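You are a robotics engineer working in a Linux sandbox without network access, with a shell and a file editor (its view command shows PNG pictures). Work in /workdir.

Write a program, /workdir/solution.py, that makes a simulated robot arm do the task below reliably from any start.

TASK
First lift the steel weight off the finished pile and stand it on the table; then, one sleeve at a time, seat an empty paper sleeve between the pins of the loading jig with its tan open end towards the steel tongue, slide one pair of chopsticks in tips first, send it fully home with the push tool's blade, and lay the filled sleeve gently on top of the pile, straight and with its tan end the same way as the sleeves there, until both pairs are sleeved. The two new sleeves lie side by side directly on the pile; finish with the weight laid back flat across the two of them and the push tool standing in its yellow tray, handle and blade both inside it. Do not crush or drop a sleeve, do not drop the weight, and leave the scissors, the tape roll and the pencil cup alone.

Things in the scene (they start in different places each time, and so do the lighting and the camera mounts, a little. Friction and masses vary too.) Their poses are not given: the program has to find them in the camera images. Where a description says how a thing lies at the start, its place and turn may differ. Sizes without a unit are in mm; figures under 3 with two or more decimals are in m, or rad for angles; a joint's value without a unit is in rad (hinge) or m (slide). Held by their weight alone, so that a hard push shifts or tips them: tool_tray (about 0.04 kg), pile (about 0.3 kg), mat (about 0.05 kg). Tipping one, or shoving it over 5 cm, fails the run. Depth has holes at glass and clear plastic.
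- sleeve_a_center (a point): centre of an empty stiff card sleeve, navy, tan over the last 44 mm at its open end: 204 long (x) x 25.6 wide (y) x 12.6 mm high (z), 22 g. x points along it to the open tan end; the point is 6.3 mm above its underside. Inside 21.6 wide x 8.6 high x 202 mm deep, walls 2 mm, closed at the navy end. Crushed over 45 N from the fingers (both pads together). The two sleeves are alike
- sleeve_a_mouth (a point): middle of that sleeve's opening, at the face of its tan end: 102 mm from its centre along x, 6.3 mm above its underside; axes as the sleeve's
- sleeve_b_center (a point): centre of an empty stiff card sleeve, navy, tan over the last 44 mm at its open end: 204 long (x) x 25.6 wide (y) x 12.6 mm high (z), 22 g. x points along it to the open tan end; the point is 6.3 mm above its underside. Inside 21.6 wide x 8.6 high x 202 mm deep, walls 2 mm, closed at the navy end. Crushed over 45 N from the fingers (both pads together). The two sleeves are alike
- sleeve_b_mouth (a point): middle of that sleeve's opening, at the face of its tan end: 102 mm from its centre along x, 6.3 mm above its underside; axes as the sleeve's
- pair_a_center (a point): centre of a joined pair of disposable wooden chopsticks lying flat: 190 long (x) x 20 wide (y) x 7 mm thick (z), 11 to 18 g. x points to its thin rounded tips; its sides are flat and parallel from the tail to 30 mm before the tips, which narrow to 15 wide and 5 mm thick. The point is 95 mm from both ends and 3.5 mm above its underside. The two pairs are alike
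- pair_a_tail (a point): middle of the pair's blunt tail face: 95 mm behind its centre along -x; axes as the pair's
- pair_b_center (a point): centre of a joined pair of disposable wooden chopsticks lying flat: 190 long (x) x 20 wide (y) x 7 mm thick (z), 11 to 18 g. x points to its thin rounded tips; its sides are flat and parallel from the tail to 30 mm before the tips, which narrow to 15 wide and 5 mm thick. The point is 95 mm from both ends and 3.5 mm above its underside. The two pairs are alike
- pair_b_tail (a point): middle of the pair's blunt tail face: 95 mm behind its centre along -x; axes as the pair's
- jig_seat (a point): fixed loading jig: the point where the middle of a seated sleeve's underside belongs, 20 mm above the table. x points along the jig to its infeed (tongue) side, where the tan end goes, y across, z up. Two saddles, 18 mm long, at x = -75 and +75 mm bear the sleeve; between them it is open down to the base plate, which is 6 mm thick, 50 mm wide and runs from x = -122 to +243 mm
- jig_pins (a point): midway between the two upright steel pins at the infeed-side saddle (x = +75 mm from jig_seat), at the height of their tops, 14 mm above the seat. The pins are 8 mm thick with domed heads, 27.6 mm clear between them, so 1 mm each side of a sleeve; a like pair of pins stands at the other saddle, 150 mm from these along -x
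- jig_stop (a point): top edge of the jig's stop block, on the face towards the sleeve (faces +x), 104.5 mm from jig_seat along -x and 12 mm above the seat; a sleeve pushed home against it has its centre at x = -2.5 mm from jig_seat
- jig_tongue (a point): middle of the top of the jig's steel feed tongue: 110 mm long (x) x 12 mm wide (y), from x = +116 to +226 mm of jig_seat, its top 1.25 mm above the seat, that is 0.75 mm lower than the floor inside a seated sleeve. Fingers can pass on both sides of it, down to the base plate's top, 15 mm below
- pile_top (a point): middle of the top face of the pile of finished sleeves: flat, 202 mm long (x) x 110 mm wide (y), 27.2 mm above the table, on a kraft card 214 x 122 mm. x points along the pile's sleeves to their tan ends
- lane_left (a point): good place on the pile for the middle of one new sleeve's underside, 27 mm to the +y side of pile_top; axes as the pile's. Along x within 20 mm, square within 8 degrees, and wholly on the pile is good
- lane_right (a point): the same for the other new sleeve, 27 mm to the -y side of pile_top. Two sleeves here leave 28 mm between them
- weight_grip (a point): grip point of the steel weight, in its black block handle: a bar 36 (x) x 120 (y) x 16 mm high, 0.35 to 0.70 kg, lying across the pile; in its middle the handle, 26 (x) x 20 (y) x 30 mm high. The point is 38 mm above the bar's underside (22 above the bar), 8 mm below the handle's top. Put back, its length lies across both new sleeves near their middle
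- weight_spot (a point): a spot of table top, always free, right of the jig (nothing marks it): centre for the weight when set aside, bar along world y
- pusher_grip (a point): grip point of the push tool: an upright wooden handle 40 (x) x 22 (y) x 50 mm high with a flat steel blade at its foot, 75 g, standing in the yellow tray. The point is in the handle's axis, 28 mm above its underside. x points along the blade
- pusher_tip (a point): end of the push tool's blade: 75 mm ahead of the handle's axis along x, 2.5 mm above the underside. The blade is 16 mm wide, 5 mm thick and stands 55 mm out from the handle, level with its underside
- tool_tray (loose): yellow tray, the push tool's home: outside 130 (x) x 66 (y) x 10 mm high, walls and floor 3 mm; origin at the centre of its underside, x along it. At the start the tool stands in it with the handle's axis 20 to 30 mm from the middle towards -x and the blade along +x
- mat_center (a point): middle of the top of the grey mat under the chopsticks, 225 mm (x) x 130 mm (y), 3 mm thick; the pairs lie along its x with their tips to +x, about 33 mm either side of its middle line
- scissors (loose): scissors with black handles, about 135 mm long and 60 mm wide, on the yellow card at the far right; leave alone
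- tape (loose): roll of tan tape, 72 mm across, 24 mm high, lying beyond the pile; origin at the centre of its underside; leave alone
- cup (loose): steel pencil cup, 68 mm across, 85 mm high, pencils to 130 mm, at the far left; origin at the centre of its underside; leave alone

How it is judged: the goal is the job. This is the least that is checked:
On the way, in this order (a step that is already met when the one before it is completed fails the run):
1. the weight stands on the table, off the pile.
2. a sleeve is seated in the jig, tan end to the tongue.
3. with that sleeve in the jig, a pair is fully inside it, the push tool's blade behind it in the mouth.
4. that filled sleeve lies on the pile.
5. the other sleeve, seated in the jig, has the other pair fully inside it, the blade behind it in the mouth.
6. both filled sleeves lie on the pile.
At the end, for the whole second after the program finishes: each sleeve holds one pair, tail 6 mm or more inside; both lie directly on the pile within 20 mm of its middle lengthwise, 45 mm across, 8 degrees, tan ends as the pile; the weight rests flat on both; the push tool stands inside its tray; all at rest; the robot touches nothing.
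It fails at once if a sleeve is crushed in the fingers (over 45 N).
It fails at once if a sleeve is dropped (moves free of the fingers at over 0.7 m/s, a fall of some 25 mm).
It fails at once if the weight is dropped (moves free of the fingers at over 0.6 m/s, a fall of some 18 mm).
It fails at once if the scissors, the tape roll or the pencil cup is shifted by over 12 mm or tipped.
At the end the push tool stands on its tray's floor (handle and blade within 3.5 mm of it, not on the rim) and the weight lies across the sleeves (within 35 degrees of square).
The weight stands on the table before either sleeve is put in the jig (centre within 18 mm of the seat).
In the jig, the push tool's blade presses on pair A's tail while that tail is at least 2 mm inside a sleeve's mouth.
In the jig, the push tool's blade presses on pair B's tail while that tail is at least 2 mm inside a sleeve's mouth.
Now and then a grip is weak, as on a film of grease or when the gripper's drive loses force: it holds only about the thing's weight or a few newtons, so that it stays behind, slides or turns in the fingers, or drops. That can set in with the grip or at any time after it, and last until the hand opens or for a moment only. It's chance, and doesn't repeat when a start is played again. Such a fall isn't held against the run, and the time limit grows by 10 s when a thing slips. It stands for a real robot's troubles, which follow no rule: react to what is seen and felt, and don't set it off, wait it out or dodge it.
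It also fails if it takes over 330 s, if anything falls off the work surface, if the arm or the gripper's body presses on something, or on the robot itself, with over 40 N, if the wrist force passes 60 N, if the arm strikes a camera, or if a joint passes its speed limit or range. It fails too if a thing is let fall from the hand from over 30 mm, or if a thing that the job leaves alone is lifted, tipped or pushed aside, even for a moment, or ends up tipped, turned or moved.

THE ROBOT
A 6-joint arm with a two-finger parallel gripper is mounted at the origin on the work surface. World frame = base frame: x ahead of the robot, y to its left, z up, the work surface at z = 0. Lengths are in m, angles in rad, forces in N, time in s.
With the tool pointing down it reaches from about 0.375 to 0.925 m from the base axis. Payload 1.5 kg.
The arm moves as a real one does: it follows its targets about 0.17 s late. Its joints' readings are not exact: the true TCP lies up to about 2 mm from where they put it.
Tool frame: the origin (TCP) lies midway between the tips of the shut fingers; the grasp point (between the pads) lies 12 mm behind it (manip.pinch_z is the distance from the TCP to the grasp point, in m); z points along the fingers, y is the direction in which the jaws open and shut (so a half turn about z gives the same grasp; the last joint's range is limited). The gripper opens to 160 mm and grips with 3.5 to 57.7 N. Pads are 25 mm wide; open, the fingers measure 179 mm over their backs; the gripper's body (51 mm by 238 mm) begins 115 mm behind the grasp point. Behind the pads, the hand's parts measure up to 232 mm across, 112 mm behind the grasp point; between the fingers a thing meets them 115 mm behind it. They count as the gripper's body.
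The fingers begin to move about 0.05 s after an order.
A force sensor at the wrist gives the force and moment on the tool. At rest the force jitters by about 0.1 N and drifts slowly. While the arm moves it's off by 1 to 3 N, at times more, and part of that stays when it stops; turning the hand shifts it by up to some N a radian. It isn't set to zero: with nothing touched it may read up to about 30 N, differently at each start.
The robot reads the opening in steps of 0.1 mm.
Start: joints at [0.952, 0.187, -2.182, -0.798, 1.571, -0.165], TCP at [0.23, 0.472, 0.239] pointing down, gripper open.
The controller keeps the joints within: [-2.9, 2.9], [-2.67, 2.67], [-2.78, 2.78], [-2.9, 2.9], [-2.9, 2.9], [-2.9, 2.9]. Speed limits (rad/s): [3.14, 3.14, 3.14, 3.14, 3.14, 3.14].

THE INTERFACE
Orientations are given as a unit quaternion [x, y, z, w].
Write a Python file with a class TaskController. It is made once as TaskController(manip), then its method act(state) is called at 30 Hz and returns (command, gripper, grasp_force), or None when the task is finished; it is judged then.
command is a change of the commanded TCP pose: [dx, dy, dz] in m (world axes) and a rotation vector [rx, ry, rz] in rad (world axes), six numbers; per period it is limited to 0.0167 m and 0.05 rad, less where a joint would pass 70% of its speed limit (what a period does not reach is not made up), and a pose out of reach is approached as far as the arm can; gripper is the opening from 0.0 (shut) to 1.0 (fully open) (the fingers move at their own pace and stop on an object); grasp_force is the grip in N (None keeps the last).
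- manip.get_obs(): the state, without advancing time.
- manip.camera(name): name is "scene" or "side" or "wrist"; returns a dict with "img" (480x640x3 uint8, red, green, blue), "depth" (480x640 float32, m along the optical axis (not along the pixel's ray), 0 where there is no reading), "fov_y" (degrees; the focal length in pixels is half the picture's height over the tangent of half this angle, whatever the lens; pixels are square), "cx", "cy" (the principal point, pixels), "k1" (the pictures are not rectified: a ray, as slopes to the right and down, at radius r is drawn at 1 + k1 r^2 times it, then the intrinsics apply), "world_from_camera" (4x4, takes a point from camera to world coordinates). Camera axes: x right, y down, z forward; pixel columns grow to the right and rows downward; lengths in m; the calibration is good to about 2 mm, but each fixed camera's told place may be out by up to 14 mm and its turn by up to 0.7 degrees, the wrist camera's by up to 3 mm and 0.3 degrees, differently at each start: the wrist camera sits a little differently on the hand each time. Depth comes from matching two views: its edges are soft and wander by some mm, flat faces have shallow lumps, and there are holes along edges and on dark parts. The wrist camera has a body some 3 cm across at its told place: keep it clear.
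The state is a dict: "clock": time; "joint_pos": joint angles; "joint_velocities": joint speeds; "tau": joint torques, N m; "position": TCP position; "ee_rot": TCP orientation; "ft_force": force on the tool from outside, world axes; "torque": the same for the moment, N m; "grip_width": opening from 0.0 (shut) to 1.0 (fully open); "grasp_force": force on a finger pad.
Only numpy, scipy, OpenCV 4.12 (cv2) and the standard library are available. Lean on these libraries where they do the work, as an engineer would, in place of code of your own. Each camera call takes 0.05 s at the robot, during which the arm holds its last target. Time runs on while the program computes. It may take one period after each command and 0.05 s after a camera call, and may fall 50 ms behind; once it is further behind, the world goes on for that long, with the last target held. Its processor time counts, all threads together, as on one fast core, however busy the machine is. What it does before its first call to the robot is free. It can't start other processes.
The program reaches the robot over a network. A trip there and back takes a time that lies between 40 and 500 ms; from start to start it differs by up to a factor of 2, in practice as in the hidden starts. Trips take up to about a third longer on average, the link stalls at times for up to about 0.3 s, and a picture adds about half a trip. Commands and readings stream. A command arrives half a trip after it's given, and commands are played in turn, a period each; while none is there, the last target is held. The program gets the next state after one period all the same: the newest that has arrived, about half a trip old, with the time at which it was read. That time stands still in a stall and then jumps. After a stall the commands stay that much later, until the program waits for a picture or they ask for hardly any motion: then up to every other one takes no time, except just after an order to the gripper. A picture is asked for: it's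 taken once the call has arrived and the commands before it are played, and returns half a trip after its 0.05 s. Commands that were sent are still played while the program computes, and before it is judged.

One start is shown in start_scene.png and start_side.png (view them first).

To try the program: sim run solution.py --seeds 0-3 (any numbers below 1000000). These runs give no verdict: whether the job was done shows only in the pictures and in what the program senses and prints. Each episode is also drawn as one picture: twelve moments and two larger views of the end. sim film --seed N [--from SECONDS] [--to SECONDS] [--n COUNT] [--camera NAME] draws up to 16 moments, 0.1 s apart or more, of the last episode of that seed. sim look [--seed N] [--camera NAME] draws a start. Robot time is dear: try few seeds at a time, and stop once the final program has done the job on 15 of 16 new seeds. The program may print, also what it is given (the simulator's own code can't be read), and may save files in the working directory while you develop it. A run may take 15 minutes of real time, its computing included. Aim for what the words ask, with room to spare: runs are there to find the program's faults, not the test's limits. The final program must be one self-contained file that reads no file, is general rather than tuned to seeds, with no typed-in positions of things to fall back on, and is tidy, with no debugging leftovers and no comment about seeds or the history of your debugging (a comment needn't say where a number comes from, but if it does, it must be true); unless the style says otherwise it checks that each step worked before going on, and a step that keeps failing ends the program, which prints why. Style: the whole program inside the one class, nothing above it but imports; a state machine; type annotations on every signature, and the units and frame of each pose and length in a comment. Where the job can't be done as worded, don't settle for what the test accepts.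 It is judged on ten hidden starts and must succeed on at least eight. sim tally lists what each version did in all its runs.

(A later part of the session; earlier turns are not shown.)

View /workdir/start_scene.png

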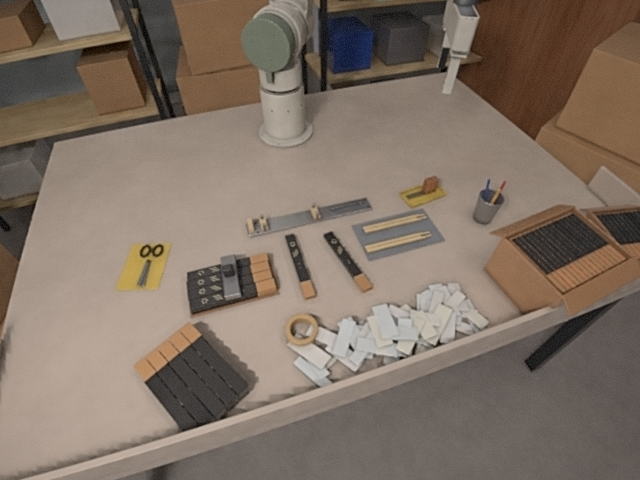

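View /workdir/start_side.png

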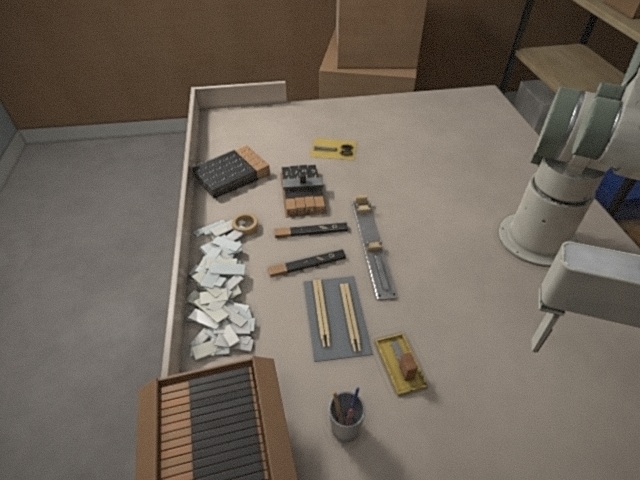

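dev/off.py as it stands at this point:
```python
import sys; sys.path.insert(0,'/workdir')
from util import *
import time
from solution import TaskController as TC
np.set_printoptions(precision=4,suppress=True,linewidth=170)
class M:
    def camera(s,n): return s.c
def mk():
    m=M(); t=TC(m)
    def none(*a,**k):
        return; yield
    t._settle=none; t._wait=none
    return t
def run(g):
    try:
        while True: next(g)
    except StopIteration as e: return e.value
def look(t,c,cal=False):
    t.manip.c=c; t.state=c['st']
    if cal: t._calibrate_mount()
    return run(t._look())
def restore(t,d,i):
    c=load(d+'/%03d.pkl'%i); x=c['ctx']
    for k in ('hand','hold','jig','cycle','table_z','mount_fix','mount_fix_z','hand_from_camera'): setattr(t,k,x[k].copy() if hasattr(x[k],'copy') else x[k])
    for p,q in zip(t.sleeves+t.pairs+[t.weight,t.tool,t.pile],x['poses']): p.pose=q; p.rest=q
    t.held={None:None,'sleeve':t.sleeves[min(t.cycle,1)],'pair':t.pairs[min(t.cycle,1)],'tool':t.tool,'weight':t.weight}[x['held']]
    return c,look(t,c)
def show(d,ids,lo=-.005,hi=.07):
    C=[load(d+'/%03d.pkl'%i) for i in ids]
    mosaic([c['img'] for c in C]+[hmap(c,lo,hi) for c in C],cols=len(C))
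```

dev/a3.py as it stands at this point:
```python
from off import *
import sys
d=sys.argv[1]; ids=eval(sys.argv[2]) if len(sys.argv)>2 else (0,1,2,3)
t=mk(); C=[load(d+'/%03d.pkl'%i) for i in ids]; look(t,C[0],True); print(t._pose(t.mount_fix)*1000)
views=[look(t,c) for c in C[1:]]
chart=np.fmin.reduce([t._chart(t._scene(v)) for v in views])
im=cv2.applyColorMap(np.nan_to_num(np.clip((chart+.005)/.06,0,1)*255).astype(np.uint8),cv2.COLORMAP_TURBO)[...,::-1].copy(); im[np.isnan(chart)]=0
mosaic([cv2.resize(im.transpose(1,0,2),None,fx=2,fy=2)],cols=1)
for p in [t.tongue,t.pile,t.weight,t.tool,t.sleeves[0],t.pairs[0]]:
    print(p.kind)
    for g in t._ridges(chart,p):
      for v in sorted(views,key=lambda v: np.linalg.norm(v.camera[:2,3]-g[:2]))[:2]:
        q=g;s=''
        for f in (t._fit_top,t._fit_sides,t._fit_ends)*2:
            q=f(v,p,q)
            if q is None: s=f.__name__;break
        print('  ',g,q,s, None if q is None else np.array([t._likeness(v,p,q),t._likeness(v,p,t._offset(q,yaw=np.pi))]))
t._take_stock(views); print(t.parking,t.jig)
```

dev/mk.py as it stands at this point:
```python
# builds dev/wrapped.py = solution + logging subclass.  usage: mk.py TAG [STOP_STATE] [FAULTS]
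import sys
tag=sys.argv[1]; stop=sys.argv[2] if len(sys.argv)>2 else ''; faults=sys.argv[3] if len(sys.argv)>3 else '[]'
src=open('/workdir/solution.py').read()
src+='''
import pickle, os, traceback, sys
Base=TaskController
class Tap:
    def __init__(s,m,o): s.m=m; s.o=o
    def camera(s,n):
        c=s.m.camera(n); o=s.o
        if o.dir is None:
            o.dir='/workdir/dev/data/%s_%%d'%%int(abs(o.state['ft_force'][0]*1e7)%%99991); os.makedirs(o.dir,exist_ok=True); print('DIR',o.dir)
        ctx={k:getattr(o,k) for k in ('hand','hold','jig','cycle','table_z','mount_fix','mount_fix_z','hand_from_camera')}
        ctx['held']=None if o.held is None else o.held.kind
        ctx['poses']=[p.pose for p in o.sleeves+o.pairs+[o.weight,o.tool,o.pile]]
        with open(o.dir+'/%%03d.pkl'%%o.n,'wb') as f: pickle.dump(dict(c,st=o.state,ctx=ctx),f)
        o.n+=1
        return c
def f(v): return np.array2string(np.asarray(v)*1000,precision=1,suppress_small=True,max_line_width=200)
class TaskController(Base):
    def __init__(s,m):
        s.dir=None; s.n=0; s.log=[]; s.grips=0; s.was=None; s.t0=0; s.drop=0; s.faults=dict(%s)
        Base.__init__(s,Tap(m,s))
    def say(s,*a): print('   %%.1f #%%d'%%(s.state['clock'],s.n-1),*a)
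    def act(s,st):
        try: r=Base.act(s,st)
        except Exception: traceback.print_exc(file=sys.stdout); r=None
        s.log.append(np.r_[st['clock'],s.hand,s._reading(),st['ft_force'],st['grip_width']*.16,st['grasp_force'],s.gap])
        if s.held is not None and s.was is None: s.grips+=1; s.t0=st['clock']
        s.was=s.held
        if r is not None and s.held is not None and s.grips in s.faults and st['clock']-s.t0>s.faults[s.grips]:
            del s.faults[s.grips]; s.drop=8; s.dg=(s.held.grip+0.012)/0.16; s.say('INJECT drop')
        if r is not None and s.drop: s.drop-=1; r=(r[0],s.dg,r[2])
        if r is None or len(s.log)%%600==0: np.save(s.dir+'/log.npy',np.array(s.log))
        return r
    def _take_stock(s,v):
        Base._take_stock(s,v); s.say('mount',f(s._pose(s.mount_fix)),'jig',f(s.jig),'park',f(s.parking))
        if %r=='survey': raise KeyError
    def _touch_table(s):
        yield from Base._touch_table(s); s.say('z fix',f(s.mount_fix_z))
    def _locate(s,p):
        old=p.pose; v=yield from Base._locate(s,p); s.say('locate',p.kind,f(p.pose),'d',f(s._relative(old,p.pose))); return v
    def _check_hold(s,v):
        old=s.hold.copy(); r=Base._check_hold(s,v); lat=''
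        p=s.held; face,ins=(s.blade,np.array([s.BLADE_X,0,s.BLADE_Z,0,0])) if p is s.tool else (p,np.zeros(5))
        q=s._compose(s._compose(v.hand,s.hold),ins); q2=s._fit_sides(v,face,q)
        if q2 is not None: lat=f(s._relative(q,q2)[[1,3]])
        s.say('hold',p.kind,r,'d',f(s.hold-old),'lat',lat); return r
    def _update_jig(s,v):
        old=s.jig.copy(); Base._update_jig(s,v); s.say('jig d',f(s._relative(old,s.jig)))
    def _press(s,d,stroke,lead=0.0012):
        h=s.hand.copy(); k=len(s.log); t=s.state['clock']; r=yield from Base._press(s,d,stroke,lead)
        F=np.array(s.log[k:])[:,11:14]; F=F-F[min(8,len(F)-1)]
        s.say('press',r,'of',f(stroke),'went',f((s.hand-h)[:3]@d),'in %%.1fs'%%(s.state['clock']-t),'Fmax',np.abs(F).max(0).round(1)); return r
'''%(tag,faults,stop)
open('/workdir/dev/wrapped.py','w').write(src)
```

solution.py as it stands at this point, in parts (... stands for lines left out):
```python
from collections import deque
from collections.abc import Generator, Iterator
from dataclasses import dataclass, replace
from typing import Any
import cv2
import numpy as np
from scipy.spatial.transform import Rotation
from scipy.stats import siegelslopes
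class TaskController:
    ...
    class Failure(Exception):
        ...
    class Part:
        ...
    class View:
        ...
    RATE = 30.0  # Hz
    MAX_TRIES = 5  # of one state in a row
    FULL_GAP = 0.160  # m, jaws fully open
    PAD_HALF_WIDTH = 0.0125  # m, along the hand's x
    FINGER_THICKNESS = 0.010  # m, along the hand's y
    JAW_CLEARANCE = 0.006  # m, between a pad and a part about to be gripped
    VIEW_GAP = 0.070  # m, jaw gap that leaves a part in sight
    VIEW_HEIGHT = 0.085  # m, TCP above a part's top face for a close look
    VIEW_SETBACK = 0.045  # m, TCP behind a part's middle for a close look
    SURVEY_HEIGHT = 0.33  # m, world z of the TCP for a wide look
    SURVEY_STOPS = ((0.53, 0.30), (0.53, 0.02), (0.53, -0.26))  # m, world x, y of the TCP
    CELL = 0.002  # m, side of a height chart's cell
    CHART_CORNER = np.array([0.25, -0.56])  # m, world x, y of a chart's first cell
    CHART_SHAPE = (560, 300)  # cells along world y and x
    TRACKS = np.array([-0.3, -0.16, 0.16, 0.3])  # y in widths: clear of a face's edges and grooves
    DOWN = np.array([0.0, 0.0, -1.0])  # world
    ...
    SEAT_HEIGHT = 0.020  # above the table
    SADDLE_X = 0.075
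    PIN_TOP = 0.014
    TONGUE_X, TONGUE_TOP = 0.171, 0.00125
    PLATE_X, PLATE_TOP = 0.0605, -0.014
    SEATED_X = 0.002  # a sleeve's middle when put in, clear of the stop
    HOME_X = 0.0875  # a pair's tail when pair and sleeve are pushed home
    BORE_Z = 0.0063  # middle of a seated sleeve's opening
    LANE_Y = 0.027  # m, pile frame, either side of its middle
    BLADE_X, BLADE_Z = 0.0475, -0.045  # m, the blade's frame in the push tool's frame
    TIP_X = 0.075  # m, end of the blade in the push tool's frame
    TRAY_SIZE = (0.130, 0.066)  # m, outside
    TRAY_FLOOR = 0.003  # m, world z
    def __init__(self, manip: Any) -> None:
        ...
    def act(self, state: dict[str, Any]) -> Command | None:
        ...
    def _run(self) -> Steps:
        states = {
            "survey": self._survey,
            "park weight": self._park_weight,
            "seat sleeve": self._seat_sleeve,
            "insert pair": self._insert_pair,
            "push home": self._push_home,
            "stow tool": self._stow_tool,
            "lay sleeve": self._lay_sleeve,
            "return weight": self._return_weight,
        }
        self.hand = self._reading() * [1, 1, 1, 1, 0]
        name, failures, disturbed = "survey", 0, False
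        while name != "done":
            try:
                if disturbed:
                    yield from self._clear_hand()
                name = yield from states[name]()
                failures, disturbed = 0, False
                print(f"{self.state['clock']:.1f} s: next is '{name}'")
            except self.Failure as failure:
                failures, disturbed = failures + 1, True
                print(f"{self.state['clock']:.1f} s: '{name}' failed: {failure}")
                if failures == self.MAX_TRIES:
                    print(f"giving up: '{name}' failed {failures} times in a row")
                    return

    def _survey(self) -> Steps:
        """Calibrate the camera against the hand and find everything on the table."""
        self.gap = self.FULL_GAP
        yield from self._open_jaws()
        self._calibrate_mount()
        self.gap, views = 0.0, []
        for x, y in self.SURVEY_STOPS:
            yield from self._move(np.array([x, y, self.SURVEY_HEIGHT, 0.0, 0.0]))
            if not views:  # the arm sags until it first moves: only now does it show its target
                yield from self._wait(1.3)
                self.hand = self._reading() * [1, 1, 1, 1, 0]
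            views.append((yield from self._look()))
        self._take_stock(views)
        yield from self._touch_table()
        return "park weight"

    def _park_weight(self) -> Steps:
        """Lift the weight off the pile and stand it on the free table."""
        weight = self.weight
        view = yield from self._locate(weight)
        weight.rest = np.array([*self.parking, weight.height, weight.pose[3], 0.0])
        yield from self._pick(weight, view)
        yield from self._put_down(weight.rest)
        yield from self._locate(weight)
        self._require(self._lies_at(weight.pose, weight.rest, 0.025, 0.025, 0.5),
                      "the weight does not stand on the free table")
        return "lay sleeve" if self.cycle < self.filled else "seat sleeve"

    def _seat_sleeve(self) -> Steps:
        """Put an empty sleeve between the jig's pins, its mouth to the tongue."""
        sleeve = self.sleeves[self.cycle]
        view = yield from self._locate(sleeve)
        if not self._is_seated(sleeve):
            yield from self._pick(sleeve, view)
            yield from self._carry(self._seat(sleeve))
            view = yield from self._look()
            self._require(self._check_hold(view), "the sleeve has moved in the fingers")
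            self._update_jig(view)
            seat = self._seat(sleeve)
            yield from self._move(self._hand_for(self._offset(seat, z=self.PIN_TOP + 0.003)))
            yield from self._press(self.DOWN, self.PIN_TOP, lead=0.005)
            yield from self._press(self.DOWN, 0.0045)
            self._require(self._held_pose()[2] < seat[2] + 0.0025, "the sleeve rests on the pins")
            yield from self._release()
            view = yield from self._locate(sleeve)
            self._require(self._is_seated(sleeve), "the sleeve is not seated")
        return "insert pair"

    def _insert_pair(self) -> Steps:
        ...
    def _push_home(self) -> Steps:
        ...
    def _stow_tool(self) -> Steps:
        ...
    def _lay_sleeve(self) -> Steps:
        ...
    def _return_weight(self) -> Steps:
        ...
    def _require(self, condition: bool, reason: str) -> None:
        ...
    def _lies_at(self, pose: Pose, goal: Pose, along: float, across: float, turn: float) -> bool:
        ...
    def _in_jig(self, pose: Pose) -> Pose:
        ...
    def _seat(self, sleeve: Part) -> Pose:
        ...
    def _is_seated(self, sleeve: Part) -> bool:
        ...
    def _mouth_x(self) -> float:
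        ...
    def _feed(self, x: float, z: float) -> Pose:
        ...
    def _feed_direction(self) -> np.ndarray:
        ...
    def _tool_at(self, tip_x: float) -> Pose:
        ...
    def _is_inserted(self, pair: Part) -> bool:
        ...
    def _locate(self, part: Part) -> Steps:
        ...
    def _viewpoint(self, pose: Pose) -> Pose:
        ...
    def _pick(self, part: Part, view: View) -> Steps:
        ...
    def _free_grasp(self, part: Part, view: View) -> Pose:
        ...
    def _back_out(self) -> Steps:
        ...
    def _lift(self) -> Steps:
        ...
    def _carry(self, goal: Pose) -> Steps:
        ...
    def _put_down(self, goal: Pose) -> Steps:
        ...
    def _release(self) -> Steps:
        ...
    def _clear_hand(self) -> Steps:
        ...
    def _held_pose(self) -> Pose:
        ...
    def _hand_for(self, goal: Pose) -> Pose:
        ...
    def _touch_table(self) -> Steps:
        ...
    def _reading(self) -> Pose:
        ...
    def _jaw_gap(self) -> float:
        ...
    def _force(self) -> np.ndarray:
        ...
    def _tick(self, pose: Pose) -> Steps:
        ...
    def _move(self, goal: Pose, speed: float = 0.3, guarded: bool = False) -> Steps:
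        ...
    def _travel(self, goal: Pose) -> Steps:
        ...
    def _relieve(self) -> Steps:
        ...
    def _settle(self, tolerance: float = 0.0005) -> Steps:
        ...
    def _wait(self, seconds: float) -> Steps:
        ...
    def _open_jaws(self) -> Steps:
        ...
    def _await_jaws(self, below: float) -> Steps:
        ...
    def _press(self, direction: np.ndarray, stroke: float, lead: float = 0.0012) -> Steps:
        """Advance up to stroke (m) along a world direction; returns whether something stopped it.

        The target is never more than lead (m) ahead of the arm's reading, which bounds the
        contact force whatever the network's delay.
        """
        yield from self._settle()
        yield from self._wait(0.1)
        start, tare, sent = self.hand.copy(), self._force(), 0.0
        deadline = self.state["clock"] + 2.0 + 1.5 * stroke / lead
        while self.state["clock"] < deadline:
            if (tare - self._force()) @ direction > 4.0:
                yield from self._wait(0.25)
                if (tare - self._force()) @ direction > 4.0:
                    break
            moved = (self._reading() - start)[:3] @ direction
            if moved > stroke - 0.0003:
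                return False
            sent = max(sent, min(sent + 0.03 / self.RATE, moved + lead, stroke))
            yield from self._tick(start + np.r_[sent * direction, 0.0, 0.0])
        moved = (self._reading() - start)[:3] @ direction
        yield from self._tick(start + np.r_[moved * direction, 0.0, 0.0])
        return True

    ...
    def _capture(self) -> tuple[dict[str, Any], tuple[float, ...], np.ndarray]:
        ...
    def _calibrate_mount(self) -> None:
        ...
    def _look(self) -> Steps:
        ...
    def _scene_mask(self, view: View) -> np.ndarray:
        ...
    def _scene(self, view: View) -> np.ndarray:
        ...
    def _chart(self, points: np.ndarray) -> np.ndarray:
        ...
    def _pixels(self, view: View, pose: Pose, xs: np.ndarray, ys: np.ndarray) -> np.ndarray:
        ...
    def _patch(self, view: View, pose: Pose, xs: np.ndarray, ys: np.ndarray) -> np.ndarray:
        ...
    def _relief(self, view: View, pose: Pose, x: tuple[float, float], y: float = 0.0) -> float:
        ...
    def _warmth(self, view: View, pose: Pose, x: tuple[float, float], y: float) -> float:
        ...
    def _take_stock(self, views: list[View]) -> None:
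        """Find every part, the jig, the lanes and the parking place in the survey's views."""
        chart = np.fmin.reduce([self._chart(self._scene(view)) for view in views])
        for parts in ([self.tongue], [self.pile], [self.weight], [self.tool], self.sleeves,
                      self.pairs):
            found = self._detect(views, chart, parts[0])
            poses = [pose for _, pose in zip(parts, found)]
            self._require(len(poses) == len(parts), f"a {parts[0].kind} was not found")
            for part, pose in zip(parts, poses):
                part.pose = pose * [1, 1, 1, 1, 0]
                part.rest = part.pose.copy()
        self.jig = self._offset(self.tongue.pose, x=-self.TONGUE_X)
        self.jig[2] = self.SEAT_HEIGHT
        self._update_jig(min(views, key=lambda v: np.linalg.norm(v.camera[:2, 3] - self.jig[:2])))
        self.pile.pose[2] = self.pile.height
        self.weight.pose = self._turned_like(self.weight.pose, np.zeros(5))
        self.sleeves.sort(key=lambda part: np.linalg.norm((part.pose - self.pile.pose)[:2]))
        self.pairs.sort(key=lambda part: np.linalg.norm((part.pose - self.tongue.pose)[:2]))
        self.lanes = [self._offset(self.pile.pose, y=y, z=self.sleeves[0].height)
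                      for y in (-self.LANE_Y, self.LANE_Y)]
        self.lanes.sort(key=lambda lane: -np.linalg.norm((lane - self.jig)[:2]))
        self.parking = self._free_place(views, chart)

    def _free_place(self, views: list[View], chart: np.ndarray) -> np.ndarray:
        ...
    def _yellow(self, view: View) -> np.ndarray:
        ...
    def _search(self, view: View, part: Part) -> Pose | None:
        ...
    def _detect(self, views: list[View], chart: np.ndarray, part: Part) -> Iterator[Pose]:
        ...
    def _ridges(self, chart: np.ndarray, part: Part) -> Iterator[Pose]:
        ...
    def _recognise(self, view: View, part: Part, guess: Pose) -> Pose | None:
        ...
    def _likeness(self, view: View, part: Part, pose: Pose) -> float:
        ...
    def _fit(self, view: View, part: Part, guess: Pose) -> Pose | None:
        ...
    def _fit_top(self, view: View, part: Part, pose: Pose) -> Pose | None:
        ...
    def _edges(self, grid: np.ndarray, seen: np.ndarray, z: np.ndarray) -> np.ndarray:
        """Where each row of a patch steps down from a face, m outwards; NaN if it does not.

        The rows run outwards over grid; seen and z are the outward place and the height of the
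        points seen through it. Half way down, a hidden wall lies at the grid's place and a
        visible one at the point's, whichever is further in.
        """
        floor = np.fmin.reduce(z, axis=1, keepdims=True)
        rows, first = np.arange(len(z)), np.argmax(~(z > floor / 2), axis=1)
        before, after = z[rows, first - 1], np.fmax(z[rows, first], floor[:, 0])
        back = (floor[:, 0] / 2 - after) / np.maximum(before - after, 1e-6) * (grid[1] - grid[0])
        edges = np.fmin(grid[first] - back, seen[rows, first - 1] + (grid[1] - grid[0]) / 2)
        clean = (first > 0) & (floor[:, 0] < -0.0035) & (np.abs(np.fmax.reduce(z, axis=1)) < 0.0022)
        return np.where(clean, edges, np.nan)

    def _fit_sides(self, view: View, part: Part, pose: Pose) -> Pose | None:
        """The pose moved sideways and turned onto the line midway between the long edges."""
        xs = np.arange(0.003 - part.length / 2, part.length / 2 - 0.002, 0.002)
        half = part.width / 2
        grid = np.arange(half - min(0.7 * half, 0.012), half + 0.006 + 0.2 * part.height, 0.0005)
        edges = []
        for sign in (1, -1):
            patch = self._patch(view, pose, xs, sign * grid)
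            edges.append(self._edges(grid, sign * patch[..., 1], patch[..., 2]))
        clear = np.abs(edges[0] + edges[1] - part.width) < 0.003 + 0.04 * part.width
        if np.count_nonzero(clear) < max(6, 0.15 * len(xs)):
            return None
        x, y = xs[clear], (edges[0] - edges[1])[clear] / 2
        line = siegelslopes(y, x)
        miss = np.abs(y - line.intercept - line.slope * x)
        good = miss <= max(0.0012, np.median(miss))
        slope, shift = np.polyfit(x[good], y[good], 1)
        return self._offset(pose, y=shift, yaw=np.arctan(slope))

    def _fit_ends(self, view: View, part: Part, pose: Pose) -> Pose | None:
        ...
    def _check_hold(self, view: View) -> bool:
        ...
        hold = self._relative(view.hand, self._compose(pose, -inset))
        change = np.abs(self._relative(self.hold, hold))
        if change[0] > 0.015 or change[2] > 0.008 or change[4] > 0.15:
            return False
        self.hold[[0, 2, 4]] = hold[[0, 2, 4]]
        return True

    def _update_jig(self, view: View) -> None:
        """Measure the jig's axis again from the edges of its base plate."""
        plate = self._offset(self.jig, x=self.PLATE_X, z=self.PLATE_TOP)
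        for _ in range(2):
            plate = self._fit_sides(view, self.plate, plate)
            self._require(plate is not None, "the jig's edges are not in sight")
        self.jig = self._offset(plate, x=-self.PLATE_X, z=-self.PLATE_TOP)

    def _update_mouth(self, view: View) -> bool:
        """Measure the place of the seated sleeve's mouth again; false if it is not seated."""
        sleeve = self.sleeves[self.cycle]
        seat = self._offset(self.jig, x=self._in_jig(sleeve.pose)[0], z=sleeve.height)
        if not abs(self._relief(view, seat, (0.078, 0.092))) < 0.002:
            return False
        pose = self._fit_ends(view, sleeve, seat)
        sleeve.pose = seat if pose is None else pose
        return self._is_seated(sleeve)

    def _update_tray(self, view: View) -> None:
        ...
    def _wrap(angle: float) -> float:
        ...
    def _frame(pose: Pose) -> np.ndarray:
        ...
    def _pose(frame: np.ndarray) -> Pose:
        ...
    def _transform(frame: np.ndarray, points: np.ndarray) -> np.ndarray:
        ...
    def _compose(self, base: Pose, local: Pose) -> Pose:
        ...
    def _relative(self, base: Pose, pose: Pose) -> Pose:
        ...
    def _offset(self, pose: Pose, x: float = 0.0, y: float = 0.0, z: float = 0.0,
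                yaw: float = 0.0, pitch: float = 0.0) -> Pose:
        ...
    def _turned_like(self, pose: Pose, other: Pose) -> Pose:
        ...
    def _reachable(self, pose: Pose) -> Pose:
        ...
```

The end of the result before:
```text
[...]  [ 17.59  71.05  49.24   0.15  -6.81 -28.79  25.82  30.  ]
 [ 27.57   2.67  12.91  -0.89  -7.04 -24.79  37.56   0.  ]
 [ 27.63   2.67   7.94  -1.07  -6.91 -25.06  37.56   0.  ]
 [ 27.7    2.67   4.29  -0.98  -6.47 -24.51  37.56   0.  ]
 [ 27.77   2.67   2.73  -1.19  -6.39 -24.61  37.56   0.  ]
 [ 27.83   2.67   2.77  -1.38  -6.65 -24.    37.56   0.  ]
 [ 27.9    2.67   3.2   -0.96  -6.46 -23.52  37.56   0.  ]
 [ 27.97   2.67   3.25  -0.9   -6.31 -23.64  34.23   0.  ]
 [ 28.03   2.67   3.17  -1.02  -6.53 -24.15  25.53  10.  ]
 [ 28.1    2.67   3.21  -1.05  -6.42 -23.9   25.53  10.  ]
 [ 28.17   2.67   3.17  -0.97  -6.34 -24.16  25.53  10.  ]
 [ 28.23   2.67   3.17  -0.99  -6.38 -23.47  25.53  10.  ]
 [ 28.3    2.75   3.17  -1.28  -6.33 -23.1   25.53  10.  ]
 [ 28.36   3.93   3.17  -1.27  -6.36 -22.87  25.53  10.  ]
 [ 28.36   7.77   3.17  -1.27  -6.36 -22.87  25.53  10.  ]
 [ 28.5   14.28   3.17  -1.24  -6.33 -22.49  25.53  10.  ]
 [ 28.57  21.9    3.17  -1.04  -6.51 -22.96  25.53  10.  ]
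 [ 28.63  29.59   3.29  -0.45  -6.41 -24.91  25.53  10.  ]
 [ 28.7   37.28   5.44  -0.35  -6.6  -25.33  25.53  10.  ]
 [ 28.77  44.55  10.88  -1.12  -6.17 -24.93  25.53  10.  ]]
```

```bash
cd /workdir/dev; python3 -c "
import numpy as np
np.set_printoptions(precision=2,suppress=True,linewidth=200)
L=np.load('data/a_78324/log.npy')
m=(L[:,0]>33)&(L[:,0]<36.5)|(L[:,0]>38)&(L[:,0]<40.5)
print(np.c_[L[m,0],L[m,3]*1000,(L[m,6:11]-L[m,1:6])*1000,L[m,11:14]][::3])
import pickle
L=pickle.load(open('data/p1_0.pkl','rb'))['log']
for l in L[500:560:3]: print(round(l['clock'],2),(l['position']-l['cp'])*1000,l['cp']*1000)
"
```

```text
[[ 33.01  52.67 -30.82 -13.42  -0.34 240.78   3.82  -0.44  -6.53 -24.11]
 [ 33.11  52.66 -17.64  -7.3   -0.99 133.13   3.74  -0.77  -6.02 -25.15]
 [ 33.21  52.66  -8.25  -2.86  -1.4   57.71   3.43   1.    -6.36 -25.35]
 [ 33.31  52.66  -4.27  -0.83  -1.79  20.56   4.11  -0.65  -6.17 -24.93]
 [ 33.41  52.66  -3.04  -0.3   -1.8    6.09   4.55  -1.22  -6.25 -24.55]
 [ 33.51  52.66  -1.72  -0.27  -1.04   1.29   2.66  -1.03  -6.43 -23.81]
 [ 33.61  52.66  -1.1   -0.18  -0.74  -0.07   1.91  -1.12  -6.4  -24.04]
 [ 33.71  52.62  -0.68  -0.1   -0.46  -0.27   1.29  -1.15  -6.64 -23.92]
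 [ 33.92  50.81  -0.25   0.03   1.58  -0.09   0.66  -1.26  -6.43 -24.21]
 [ 34.02  44.94  -0.14   0.05   7.51  -0.02   0.54  -1.04  -6.58 -24.11]
 [ 34.12  37.31   0.35   0.02  14.52   0.09  -0.57  -1.03  -6.21 -23.06]
 [ 34.23  29.63   0.77  -0.08  18.04   0.08  -1.7   -0.22  -6.16 -23.53]
 [ 34.33  21.95   0.04   0.08  18.03   0.06   0.55  -1.09  -6.47 -23.18]
 [ 34.42  14.31  -0.32   0.15  17.62   0.05   1.67  -1.58  -6.18 -23.54]
 [ 34.47   8.44  -0.26   0.14  20.32   0.05   1.59  -0.97  -6.46 -24.43]
 [ 34.62   6.63  -0.57   0.16  10.5   -0.02   2.5   -1.12  -5.98 -24.95]
 [ 34.73   6.58  -0.61   0.25   7.38   0.1    2.14  -1.29  -6.47 -24.26]
 [ 34.83   6.58   0.92  -0.17   5.03  -0.01  -2.09  -0.66  -6.63 -23.7 ]
 [ 34.92   6.58  -0.26   0.16   1.11   0.08   1.1   -1.36  -6.31 -24.75]
 [ 35.02   6.58  -0.19   0.06   0.21  -0.02   0.68  -1.37  -6.43 -24.5 ]
 [ 35.12   5.58   0.36   0.03   1.53   0.09  -0.8   -1.08  -6.32 -24.35]
 [ 35.23   5.58   0.36  -0.04   1.5    0.02  -0.87  -1.05  -6.39 -24.09]
 [ 35.33   4.93   0.32   0.01   1.5    0.07  -0.79  -1.04  -6.34 -24.13]
 [ 35.42   4.24  -0.01   0.07   1.5    0.04   0.15  -1.34  -6.37 -24.3 ]
 [ 35.52   3.91   0.19   0.02   1.5    0.05  -0.43  -1.25  -6.27 -23.97]
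 [ 35.62   3.1    0.05   0.06   1.5    0.05   0.02  -1.02  -6.22 -24.37]
 [ 35.72   2.61  -0.01   0.07   1.5    0.04   0.16  -0.83  -6.58 -24.29]
 [ 35.83   2.06   0.12   0.05   1.5    0.06  -0.2   -0.62  -6.53 -23.83]
 [ 35.92   1.45   0.11   0.03   1.5    0.04  -0.27  -0.8   -6.54 -23.29]
 [ 36.02   1.44   0.67  -0.06   1.5    0.07  -1.77  -1.38  -6.07 -20.65]
 [ 36.12   1.44   1.22  -0.19   1.49   0.06  -3.3   -2.04  -6.07 -18.16]
 [ 36.23   1.44   1.45  -0.24   1.49   0.07  -3.94  -2.43  -6.14 -16.94]
 [ 36.33   1.44   1.5   -0.25   1.49   0.07  -4.1   -2.48  -5.99 -16.79]
 [ 36.42   2.93   1.5   -0.25  -0.     0.08  -4.12  -2.54  -6.05 -16.74]
 [ 38.02  97.84  -0.24   0.17  -1.25   0.1    2.07  -0.89  -6.55 -23.72]
 [ 38.12  97.98  -0.23   0.1   -0.73   0.04   1.41  -0.86  -6.59 -23.95]
 [ 38.35  94.61  -2.4    0.28   3.26  -0.02   0.46  -0.98  -6.46 -23.86]
 [ 38.45  81.58 -11.25   1.19  16.31  -0.16   0.29  -1.03  -6.58 -23.92]
 [ 38.55  60.69 -23.68   2.43  35.36  -0.08  -1.06  -2.03  -5.58 -23.18]
 [ 38.65  41.59 -28.8    1.97  45.59  -1.49  -3.91  -1.26  -5.78 -22.84]
 [ 38.75  32.15 -23.92   1.27  37.18  -1.77  -1.6   -2.44  -5.64 -24.64]
 [ 38.85  30.65 -13.92   0.13  18.3   -1.89   3.38  -0.24  -7.12 -25.91]
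 [ 38.95  30.65  -6.88  -0.51   4.06  -1.8    7.14   0.03  -7.3  -25.08]
 [ 39.05  30.65  -3.31  -0.62  -0.45  -1.51   5.69  -1.24  -7.01 -24.57]
 [ 39.15  29.19  -0.74  -0.47   2.08  -0.73   0.43  -0.7   -6.21 -23.96]
 [ 39.25  23.01   0.02  -0.27   8.64  -0.31  -1.01  -1.26  -6.51 -23.94]
 [ 39.35  15.38   0.87  -0.21  15.79   0.    -3.22  -0.66  -6.66 -23.02]
 [ 39.45   7.83   1.12  -0.2   18.71   0.08  -3.45  -0.14  -6.14 -23.05]
 [ 39.55   3.15   0.11   0.    15.22   0.02  -0.26  -0.77  -6.16 -24.44]
 [ 39.65   2.65  -0.45   0.12   7.62  -0.01   1.52  -0.68  -6.76 -23.69]
 [ 39.75   2.65  -1.     0.21   1.59  -0.06   3.2   -0.97  -6.31 -24.59]
 [ 39.85   2.65  -0.62   0.16  -0.05  -0.01   2.03  -1.06  -6.21 -24.37]
 [ 39.95   2.65   0.32  -0.05   0.52  -0.01  -0.64  -1.15  -6.22 -23.63]
 [ 40.05   2.65   0.33  -0.05   0.5   -0.01  -0.75  -1.53  -6.54 -23.91]
 [ 40.15   2.65   0.38  -0.05   0.53   0.    -0.84  -1.15  -6.58 -24.13]
 [ 40.25   2.65   0.36  -0.05   0.49  -0.    -0.8   -1.13  -6.49 -23.73]
 [ 40.35   2.72   0.43  -0.07   0.41  -0.01  -1.03  -1.33  -6.59 -23.23]
 [ 40.45   5.44   0.48  -0.08  -2.31  -0.01  -1.2   -1.27  -6.39 -22.7 ]]
17.76 [ 0.52 -0.14 -0.18] [470.  -0.  90.]
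17.86 [ 0.42 -0.17 -0.22] [470.  -0.  90.]
17.96 [ 0.35 -0.18 -0.25] [470.  -0.  90.]
18.06 [ 0.32 -0.18 -0.26] [470.  -0.  90.]
18.16 [ 0.29 -0.18 -0.27] [470.  -0.  90.]
18.26 [ 0.28 -0.18 -0.27] [470.  -0.  90.]
18.36 [ 0.27 -0.17 -0.3 ] [470.  -0.  90.]
18.46 [ 0.2  -0.16 -0.4 ] [470.  -0.  90.]
18.56 [ 0.18 -0.16 -0.45] [470.  -0.  90.]
18.66 [ 0.18 -0.16 -0.46] [470.  -0.  90.]
18.92 [ 0.16 -0.35 -0.48] [470.     0.19  90.  ]
19.02 [ 0.17 -0.91 -0.48] [470.     0.76  90.  ]
19.12 [ 0.16 -1.84 -0.49] [470.     1.68  90.  ]
19.22 [ 0.16 -3.09 -0.48] [470.     2.94  90.  ]
19.32 [ 0.16 -3.99 -0.49] [470.     4.51  90.  ]
19.42 [ 0.16 -4.65 -0.49] [470.     6.37  90.  ]
19.52 [ 0.15 -5.33 -0.49] [470.     8.51  90.  ]
19.62 [ 0.14 -5.97 -0.49] [470.   10.9  90. ]
19.72 [ 0.11 -6.57 -0.49] [470.    13.52  90.  ]
19.82 [ 0.07 -7.12 -0.49] [470.    16.35  90.  ]
```

```bash
cd /workdir; cat > dev/ed.py <<'E'
class Ed:
    def __init__(s): s.s=open('/workdir/solution.py').read()
    def __call__(s,a,b,n=1):
        assert s.s.count(a)==n,(s.s.count(a),a)
        s.s=s.s.replace(a,b)
    def between(s,a,b,new):
        i=s.s.index(a); j=s.s.index(b,i); s.s=s.s[:i]+new+s.s[j:]
    def save(s): open('/workdir/solution.py','w').write(s.s)
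E
cd dev; python3 - <<'E'
from ed import Ed
e=Ed()
e('''        clean = (first > 0) & (floor[:, 0] < -0.0035) & (np.abs(np.fmax.reduce(z, axis=1)) < 0.0022)
''','''        brink = grid >= grid[first, None] - 0.0035 + 0.08 * floor
        top = np.fmax.reduce(np.where(brink, z, np.nan), axis=1)
        clean = (first > 0) & (floor[:, 0] < -0.0035) & (np.abs(top) < 0.0022)
''')
e('''    def _fit_sides(self, view: View, part: Part, pose: Pose) -> Pose | None:
        """The pose moved sideways and turned onto''','''    def _fit_sides(self, view: View, part: Part, pose: Pose, turn: bool = True) -> Pose | None:
        """The pose moved sideways, and turned, onto''')
e("max(6, 0.15 * len(xs))","np.clip(0.2 * len(xs), 6, 15)")
e('''        slope, shift = np.polyfit(x[good], y[good], 1)
''','''        slope, shift = np.polyfit(x[good], y[good], 1) if turn else (0.0, y[good].mean())
''')
e.between("    def _update_jig(","    def _update_mouth(",'''    def _update_jig(self, view: View, turn: bool = False) -> None:
        """Measure the jig's axis again from its base plate; turn needs most of that in sight."""
        plate = self._offset(self.jig, x=self.PLATE_X, z=self.PLATE_TOP)
        for _ in range(2):
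            plate = self._fit_sides(view, self.plate, plate, turn)
            self._require(plate is not None, "the jig's edges are not in sight")
        self.jig = self._offset(plate, x=-self.PLATE_X, z=-self.PLATE_TOP)

''')
e('''        self._update_jig(min(views, key=lambda v: np.linalg.norm(v.camera[:2, 3] - self.jig[:2])))
''','''        self._update_jig(min(views, key=lambda v: abs(v.camera[1, 3] - self.jig[1])), turn=True)
''')
e('''        yield from self._touch_table()
        return "park weight"
''','''        yield from self._touch_table()
        return "park weight"

    def _measure_jig(self) -> Steps:
        """Measure the empty jig from close above, with the hand turned as for seating."""
        yield from self._travel(self._viewpoint(self._offset(self.jig, x=0.06, z=0.02)))
        view = yield from self._look()
        self._update_jig(view, turn=True)
        tongue = self._offset(self.jig, x=self.TONGUE_X, z=self.TONGUE_TOP)
        tongue = self._fit_ends(view, self.tongue, tongue)
        self._require(tongue is not None, "the tongue cannot be measured")
        self.jig = self._offset(tongue, x=-self.TONGUE_X, z=-self.TONGUE_TOP)
        return "seat sleeve"
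''')
e('''            "seat sleeve": self._seat''','''            "measure jig": self._measure_jig,
            "seat sleeve": self._seat''')
e('''free table")
        return "lay sleeve" if self.cycle < self.filled else "seat sleeve"''','''free table")
        return "lay sleeve" if self.cycle < self.filled else "measure jig"''')
e('''            yield from self._press(self.DOWN, self.PIN_TOP, lead=0.005)
            yield from self._press(self.DOWN, 0.0045)
            self._require(self._held_pose()[2] < seat[2] + 0.0025, "the sleeve rests on the pins")
''','''            # Pressing it on to the saddles would bend the arm sideways, into the pins.
            blocked = yield from self._press(self.DOWN, self.PIN_TOP + 0.0025, lead=0.004)
            self._require(not blocked, "the sleeve catches on the pins")
''')
e('''        yield from self._tick(start + np.r_[moved * direction, 0.0, 0.0])
        return True''','''        yield from self._tick(start + np.r_[moved * direction, 0.0, 0.0])
        yield from self._wait(0.3)
        return True''')
e.save()
E
sed -i 's/def _update_jig(s,v):/def _update_jig(s,v,turn=False):/; s/Base._update_jig(s,v)/Base._update_jig(s,v,turn)/' mk.py
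python3 -c "
from off import *
t=mk()
for i in (9,12,15,18):
  c,v=restore(t,'a_78324',i); j=t.jig.copy(); t._update_jig(v); print(t._relative(j,t.jig)*1000)
" && cd .. && python3 dev/mk.py b && time sim run dev/wrapped.py --seeds 2
```

```text
[ 0.     -0.0045  0.      0.     -0.    ]
[ 0.     -0.0308  0.      0.     -0.    ]
[ 0.     0.012  0.     0.    -0.   ]
[ 0.     -0.0075  0.      0.     -0.    ]
seed 2: ran (48.35 s, 2.7 s of it while the program computed)
  peaks (forces smoothed over 0.04 s; joint_speed as a share of its limit): {'wrist_N': 2.47, 'joint_speed': 0.18}
  printed:
    DIR /workdir/dev/data/b_78324
    6.9 s: 'survey' failed: a tool was not found
    16.7 s: 'survey' failed: a tool was not found
    26.7 s: 'survey' failed: a tool was not found
    36.6 s: 'survey' failed: a tool was not found
    46.4 s: 'survey' failed: a tool was not found
    giving up: 'survey' failed 5 times in a row
seed 2 drawn, picture: /workdir/pics/film_10_2.png
1 run

real	0m39.595s
user	0m0.030s
sys	0m0.005s
```

```bash
cd /workdir/dev; python3 a3.py b_78324 2>&1| grep -A8 '^tool'; python3 -c "
from off import *
t=mk();c,v=restore(t,'b_78324',1)
chart=t._chart(t._scene(v))
g=[g for g in t._ridges(chart,t.tool) if g[1]>0.2 and g[0]<0.6][0]; p=t._fit_top(v,t.tool,g); print(g,p)
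np.set_printoptions(precision=0,linewidth=200)
print(t._patch(v,p,np.arange(-.024,.025,.004),np.arange(-.02,.021,.002))[...,2]*1000)
show('b_78324',[1])
"
```

```text
tool
   [ 0.767  -0.4879  0.0376 -1.309   0.    ] None _fit_sides None
   [ 0.767  -0.4879  0.0376 -1.309   0.    ] None _fit_top None
   [ 0.426   0.304   0.0517 -1.5708  0.    ] None _fit_top None
   [ 0.426   0.304   0.0517 -1.5708  0.    ] None _fit_sides None
   [ 0.7752 -0.3725  0.0373  0.7854  0.    ] None _fit_sides None
   [ 0.7752 -0.3725  0.0373  0.7854  0.    ] None _fit_sides None
   [0.604  0.556  0.0786 0.     0.    ] None _fit_top None
   [0.604  0.556  0.0786 0.     0.    ] None _fit_top None
Traceback (most recent call last):
  File "<string>", line 5, in <module>
    g=[g for g in t._ridges(chart,t.tool) if g[1]>0.2 and g[0]<0.6][0]; p=t._fit_top(v,t.tool,g); print(g,p)
      ~~~~~~~~~~~~~~~~~~~~~~~~~~~~~~~~~~~~~~~~~~~~~~~~~~~~~~~~~~~~~^^^
IndexError: list index out of range
```

```bash
cd /workdir/dev; python3 -c "
from off import *
show('b_78324',[1,2])
t=mk()
for i in (1,2):
  c,v=restore(t,'b_78324',i)
  np.set_printoptions(precision=0,linewidth=200)
  print(t._patch(v,np.array([.426,.304,.052,-1.57,0]),np.arange(-.024,.025,.004),np.arange(-.02,.021,.002))[...,2]*1000)
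"
```

View /workdir/m.png

```text
[[326. 319. 314. 309. 304.  nan  nan  nan  nan  nan 126.  96.  80.  53.  21.   7.   2. -11. -26. -36. -40.]
 [331. 329. 327. 325. 322. 320. 318. 317. 315. 311. 306. 299. 289. 274. 256. 245. 235. 214. 184. 162. 159.]
 [330. 329. 327. 325. 323. 322. 320. 318. 316. 314. 313. 311. 309. 307. 305. 302. 300. 296. 292. 288. 284.]
 [330. 328. 326. 324. 323. 321. 319. 318. 316. 314. 313. 311. 310. 308. 305. 303. 301. 299. 297. 294. 291.]
 [329. 328. 326. 324. 323. 321. 319. 317. 316. 314. 312. 311. 309. 307. 305. 303. 301. 299. 297. 295. 292.]
 [328. 327. 325. 323. 322. 320. 318. 317. 315. 314. 312. 310. 308. 306. 304. 302. 300. 299. 296. 294. 288.]
 [327. 325. 324. 322. 321. 319. 318. 317. 315. 313. 311. 309. 307. 305. 303. 301. 299. 297. 295. 291. 283.]
 [326. 325. 323. 322. 320. 319. 317. 316. 314. 312. 310. 309. 307. 304. 302. 300. 297. 292. 285. 275.  nan]
 [324. 323. 321. 320. 318. 316. 315. 313. 312. 311. 310. 308. 306. 303. 301. 300. 297. 293. 285. 278.  nan]
 [327. 326. 324. 322. 320. 319. 317. 316. 315. 313. 311. 310. 308. 306. 303. 301. 299. 297. 294. 288. 281.]
 [329. 327. 326. 324. 322. 320. 318. 317. 316. 314. 312. 311. 309. 307. 305. 302. 300. 297. 295. 292. 282.]
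 [330. 328. 327. 325. 323. 321. 319. 318. 317. 315. 313. 311. 309. 307. 305. 302. 300. 297. 295. 291. 280.]
 [330. 329. 327. 325. 323. 322. 320. 318. 317. 315. 313. 311. 309. 307. 305. 302. 299. 296. 293. 290. 282.]]
[[-53. -52. -52. -52. -52. -52. -51. -51. -51. -50. -50. -51. -50. -50. -51. -52. -52. -52. -52. -51. -51.]
 [-52. -52. -52. -51. -49. -45. -40. -36. -33. -29. -26. -25. -25. -28. -39. -48. -51. -51. -51. -51. -51.]
 [-51. -51. -51. -49. -41. -27. -13.  -6.  -3.  -3.  -2.  -2.  -2.  -3.  -9. -27. -43. -46. -48. -48. -49.]
 [-50. -47. -46. -45. -40. -20.  -6.  -1.   0.   1.   1.   1.   1.   0.  -2.  -6. -16. -31. -41. -45. -46.]
 [-50. -48. -46. -46. -45. -26.  -6.  -1.   0.   1.   1.   1.   1.   1.  -1.  -2.  -6. -13. -25. -39. -47.]
 [-50. -47. -46. -46. -43. -28.  -6.  -0.   1.   2.   2.   1.   1.   1.  -0.  -2.  -5. -10. -17. -28. -41.]
 [-49. -47. -47. -47. -40. -23.  -3.   1.   1.   1.   1.   1.   1.   1.   0.  -1.  -5. -10. -16. -23. -33.]
 [-49. -47. -47. -46. -38. -20.  -5.   0.   1.   2.   2.   1.   1.   1.   0.  -1.  -4.  -9. -15. -22. -29.]
 [-49. -47. -46. -47. -41. -25.  -8.  -1.   1.   1.   1.   1.   1.   1.   1.  -0.  -3.  -8. -14. -21. -28.]
 [-49. -47. -46. -47. -45. -35. -15.  -3.   1.   1.   1.   1.   1.   1.   1.   0.  -3.  -8. -14. -21. -28.]
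 [-51. -48. -46. -47. -45. -33. -10.  -3.   1.   1.   1.   1.   1.   1.   0.  -0.  -3.  -8. -14. -21. -28.]
 [-51. -48. -46. -47. -46. -40. -18.  -6.  -2.  -1.  -1.  -2.  -1.  -1.  -1.  -2.  -4.  -8. -13. -20. -27.]
 [-51. -49. -47. -47. -48. -47. -39. -25. -14.  -8.  -7.  -7.  -7.  -6.  -6.  -6.  -7.  -9. -13. -19. -26.]]
```

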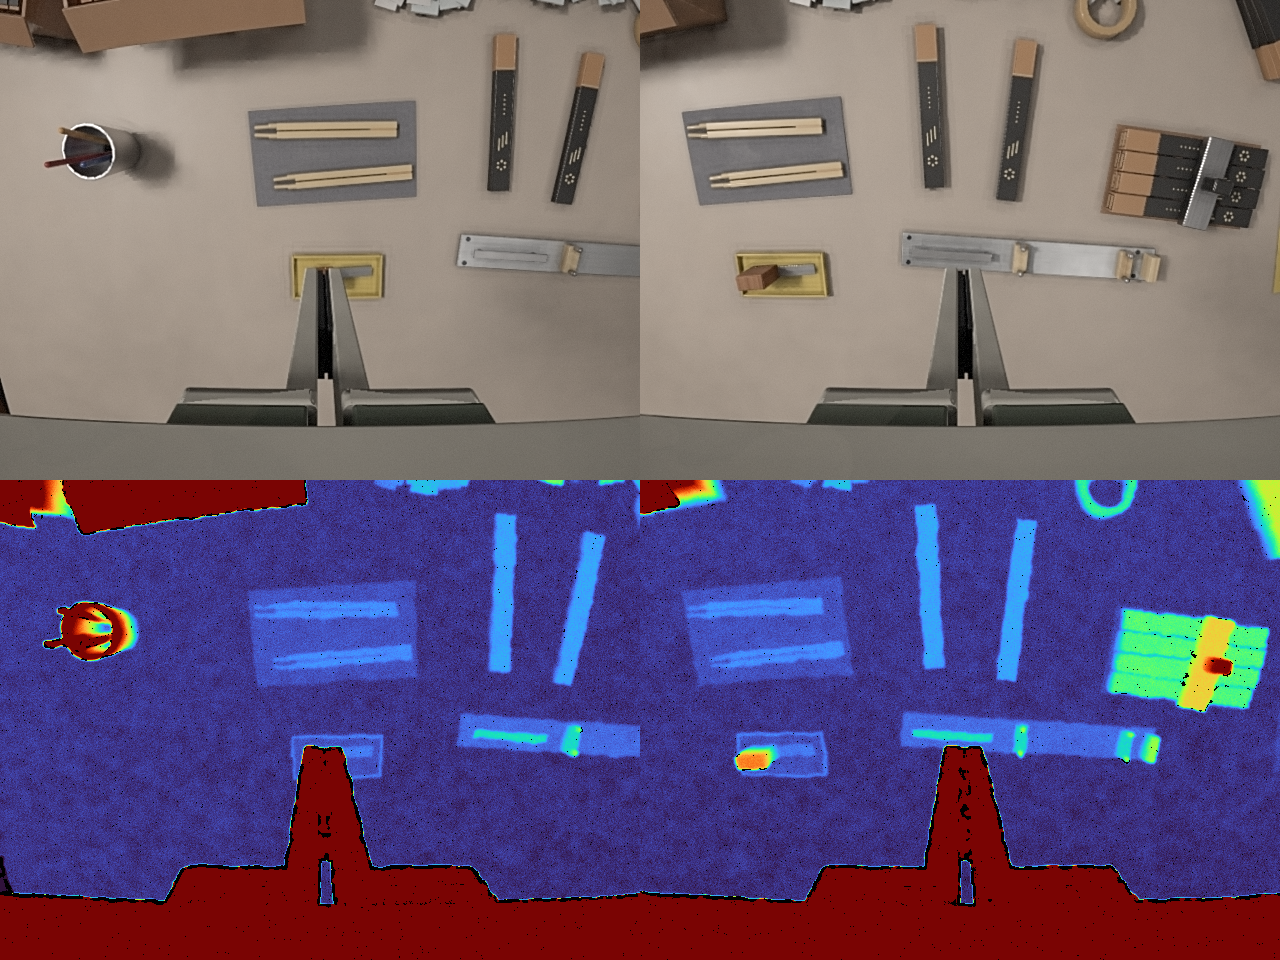

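```bash
cd /workdir/dev; python3 - <<'E'
from ed import Ed
e=Ed()
e("0.0035 + 0.08 * floor","0.0035 + 0.16 * floor")
e("((0.53, 0.30), (0.53, 0.02), (0.53, -0.26))","((0.46, 0.32), (0.54, 0.02), (0.50, -0.27))")
e('''        for x, y in self.SURVEY_STOPS:
''','''        for x, y in self.SURVEY_STOPS + self.failures * np.array([0.008, -0.025]):
''')
e('''        name, failures, disturbed = "survey", 0, False
''','''        name = "survey"
''')
e('''                if disturbed:
''','''                if self.failures:
''')
e("failures, disturbed = 0, False","self.failures = 0")
e("failures, disturbed = failures + 1, True","self.failures += 1")
e("if failures == self","if self.failures == self")
e("failed {failures} times","failed {self.failures} times")
e('''        self.cycle = 0  #''','''        self.failures = 0  # of the present state, in a row
        self.cycle = 0  #''')
e.save()
E
python3 a3.py b_78324 2>&1| grep -A8 '^tool'| grep 0.426; python3 a3.py b_78324 | tail -1;  cd .. && python3 dev/mk.py b && time sim run dev/wrapped.py --seeds 2
```

```text
   [ 0.426   0.304   0.0517 -1.5708  0.    ] None _fit_top None
   [ 0.426   0.304   0.0517 -1.5708  0.    ] [ 0.4264  0.3041  0.0528 -1.4957 -0.0142]  [2.3206 0.    ]
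[ 0.416 -0.352] [ 0.4459 -0.1407  0.02    1.5072 -0.    ]
seed 2: ran (96.07 s, 0.92 s of it while the program computed)
  peaks (forces smoothed over 0.04 s; joint_speed as a share of its limit): {'wrist_N': 20.72, 'joint_speed': 0.58}
  printed:
    DIR /workdir/dev/data/b_78324
       6.8 #3 jig d [ 0.1 -8.6  0.  33.4 -0. ]
       6.8 #3 mount [ 3.4  0.5  0.   2.2 -0. ] jig [ 446.6 -139.4   20.  1505.2   -0. ] park [ 418. -346.]
       12.7 #4 press True of 10. went 4.3 in 2.4s Fmax [ 7.3  8.1 18. ]
       12.7 #4 z fix 0.7
    12.7 s: next is 'park weight'
       14.6 #5 locate weight [ 560.5 -304.1   43.4 -185.4    0.9] d [ 0.6 -0.3 -0.1 -2.5  0.9]
       18.8 #6 hold weight True d [-0.7  0.  -0.3  0.  -0.8] lat [-0.2  6.6]
       22.2 #6 press True of 5.5 went 3.7 in 2.4s Fmax [ 1.6  1.5 14. ]
       23.6 #7 locate weight [ 418.7 -346.6   16.  -188.     1.6] d [ 0.8 -0.4 -0.2 -2.6  1.6]
    23.6 s: next is 'measure jig'
       25.8 #8 jig d [ 0.   0.4  0.   2.4 -0. ]
    25.8 s: next is 'seat sleeve'
       28.0 #9 locate sleeve [ 633.4  -52.6   12.6 -104.1    0.1] d [-0.2 -0.  -0.  -1.6  0.1]
       33.2 #10 hold sleeve True d [ 0.3  0.  -0.   0.   0.6] lat [ 0.2 -2.8]
       33.2 #10 jig d [ 0.   0.1  0.  -0.  -0. ]
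       35.4 #10 press False of 16.5 went 16.5 in 1.8s Fmax [1.3 0.5 1.9]
       37.2 #11 locate sleeve [ 446.1 -136.8   32.8 1510.2   -0.2] d [ 0.1  0.1 -0.3  2.7 -0.2]
    37.2 s: next is 'insert pair'
       39.6 #12 locate pair [ 565.3  273.1    9.9 1659.    -0.1] d [ 0.8  0.9  0.7  7.3 -0.1]
       46.1 #13 hold pair True d [-0.2  0.  -0.1  0.  -5.7] lat [ 0.  -1.9]
       46.1 #13 jig d [ 0.  -0.2  0.  -0.  -0. ]
       50.0 #13 press False of 84.4 went 84.4 in 3.6s Fmax [1.4 1.  1.6]
       51.8 #14 locate pair [  454.1   -14.6    28.9 -1635.4    -6.3] d [-3.3 -0.1 -1.2 -1.4 -6.3]
    51.8 s: next is 'push home'
       53.9 #15 locate tool [  425.7   302.3    53.2 -1492.4    -0.3] d [  0.9   0.4   0.2 -17.5  -0.3]
       58.0 #16 hold tool True d [-0.   0.  -0.4  0.  -0.3] lat [ 0.1 -0.3]
       58.0 #16 jig d [ 0.   0.1  0.  -0.  -0. ]
       60.9 #17 hold tool True d [0.  0.  0.  0.  0.8] lat [0.  1.8]
       60.9 #17 jig d [ 0. -0.  0. -0. -0.]
       65.7 #17 press True of 28.1 went 25.1 in 4.6s Fmax [0.6 5.8 1.2]
       66.5 #18 hold tool True d [ 0.1  0.  -0.1  0.  -0.9] lat [-0.   3.1]
    pair pushed 12.4 mm into the sleeve
    66.5 s: next is 'stow tool'
       69.0 #19 hold tool True d [-0.2  0.  -0.1  0.  -2.4] lat [0.1 1. ]
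       72.1 #19 press True of 5.5 went 4.1 in 2.3s Fmax [ 1.9  0.8 10.1]
       74.0 #20 locate tool [  426.1   303.6    53.1 -1477.6     3.3] d [-0.2  0.8  0.2 -2.7  3.3]
    74.0 s: next is 'lay sleeve'
    78.9 s: 'lay sleeve' failed: the sleeve is nowhere to be seen
    82.8 s: 'lay sleeve' failed: the sleeve is nowhere to be seen
    86.7 s: 'lay sleeve' failed: the sleeve is nowhere to be seen
    90.7 s: 'lay sleeve' failed: the sleeve is nowhere to be seen
    94.6 s: 'lay sleeve' failed: the sleeve is nowhere to be seen
    giving up: 'lay sleeve' failed 5 times in a row
seed 2 drawn, picture: /workdir/pics/film_11_2.png
1 run

real	1m26.204s
user	0m0.032s
sys	0m0.000s
```

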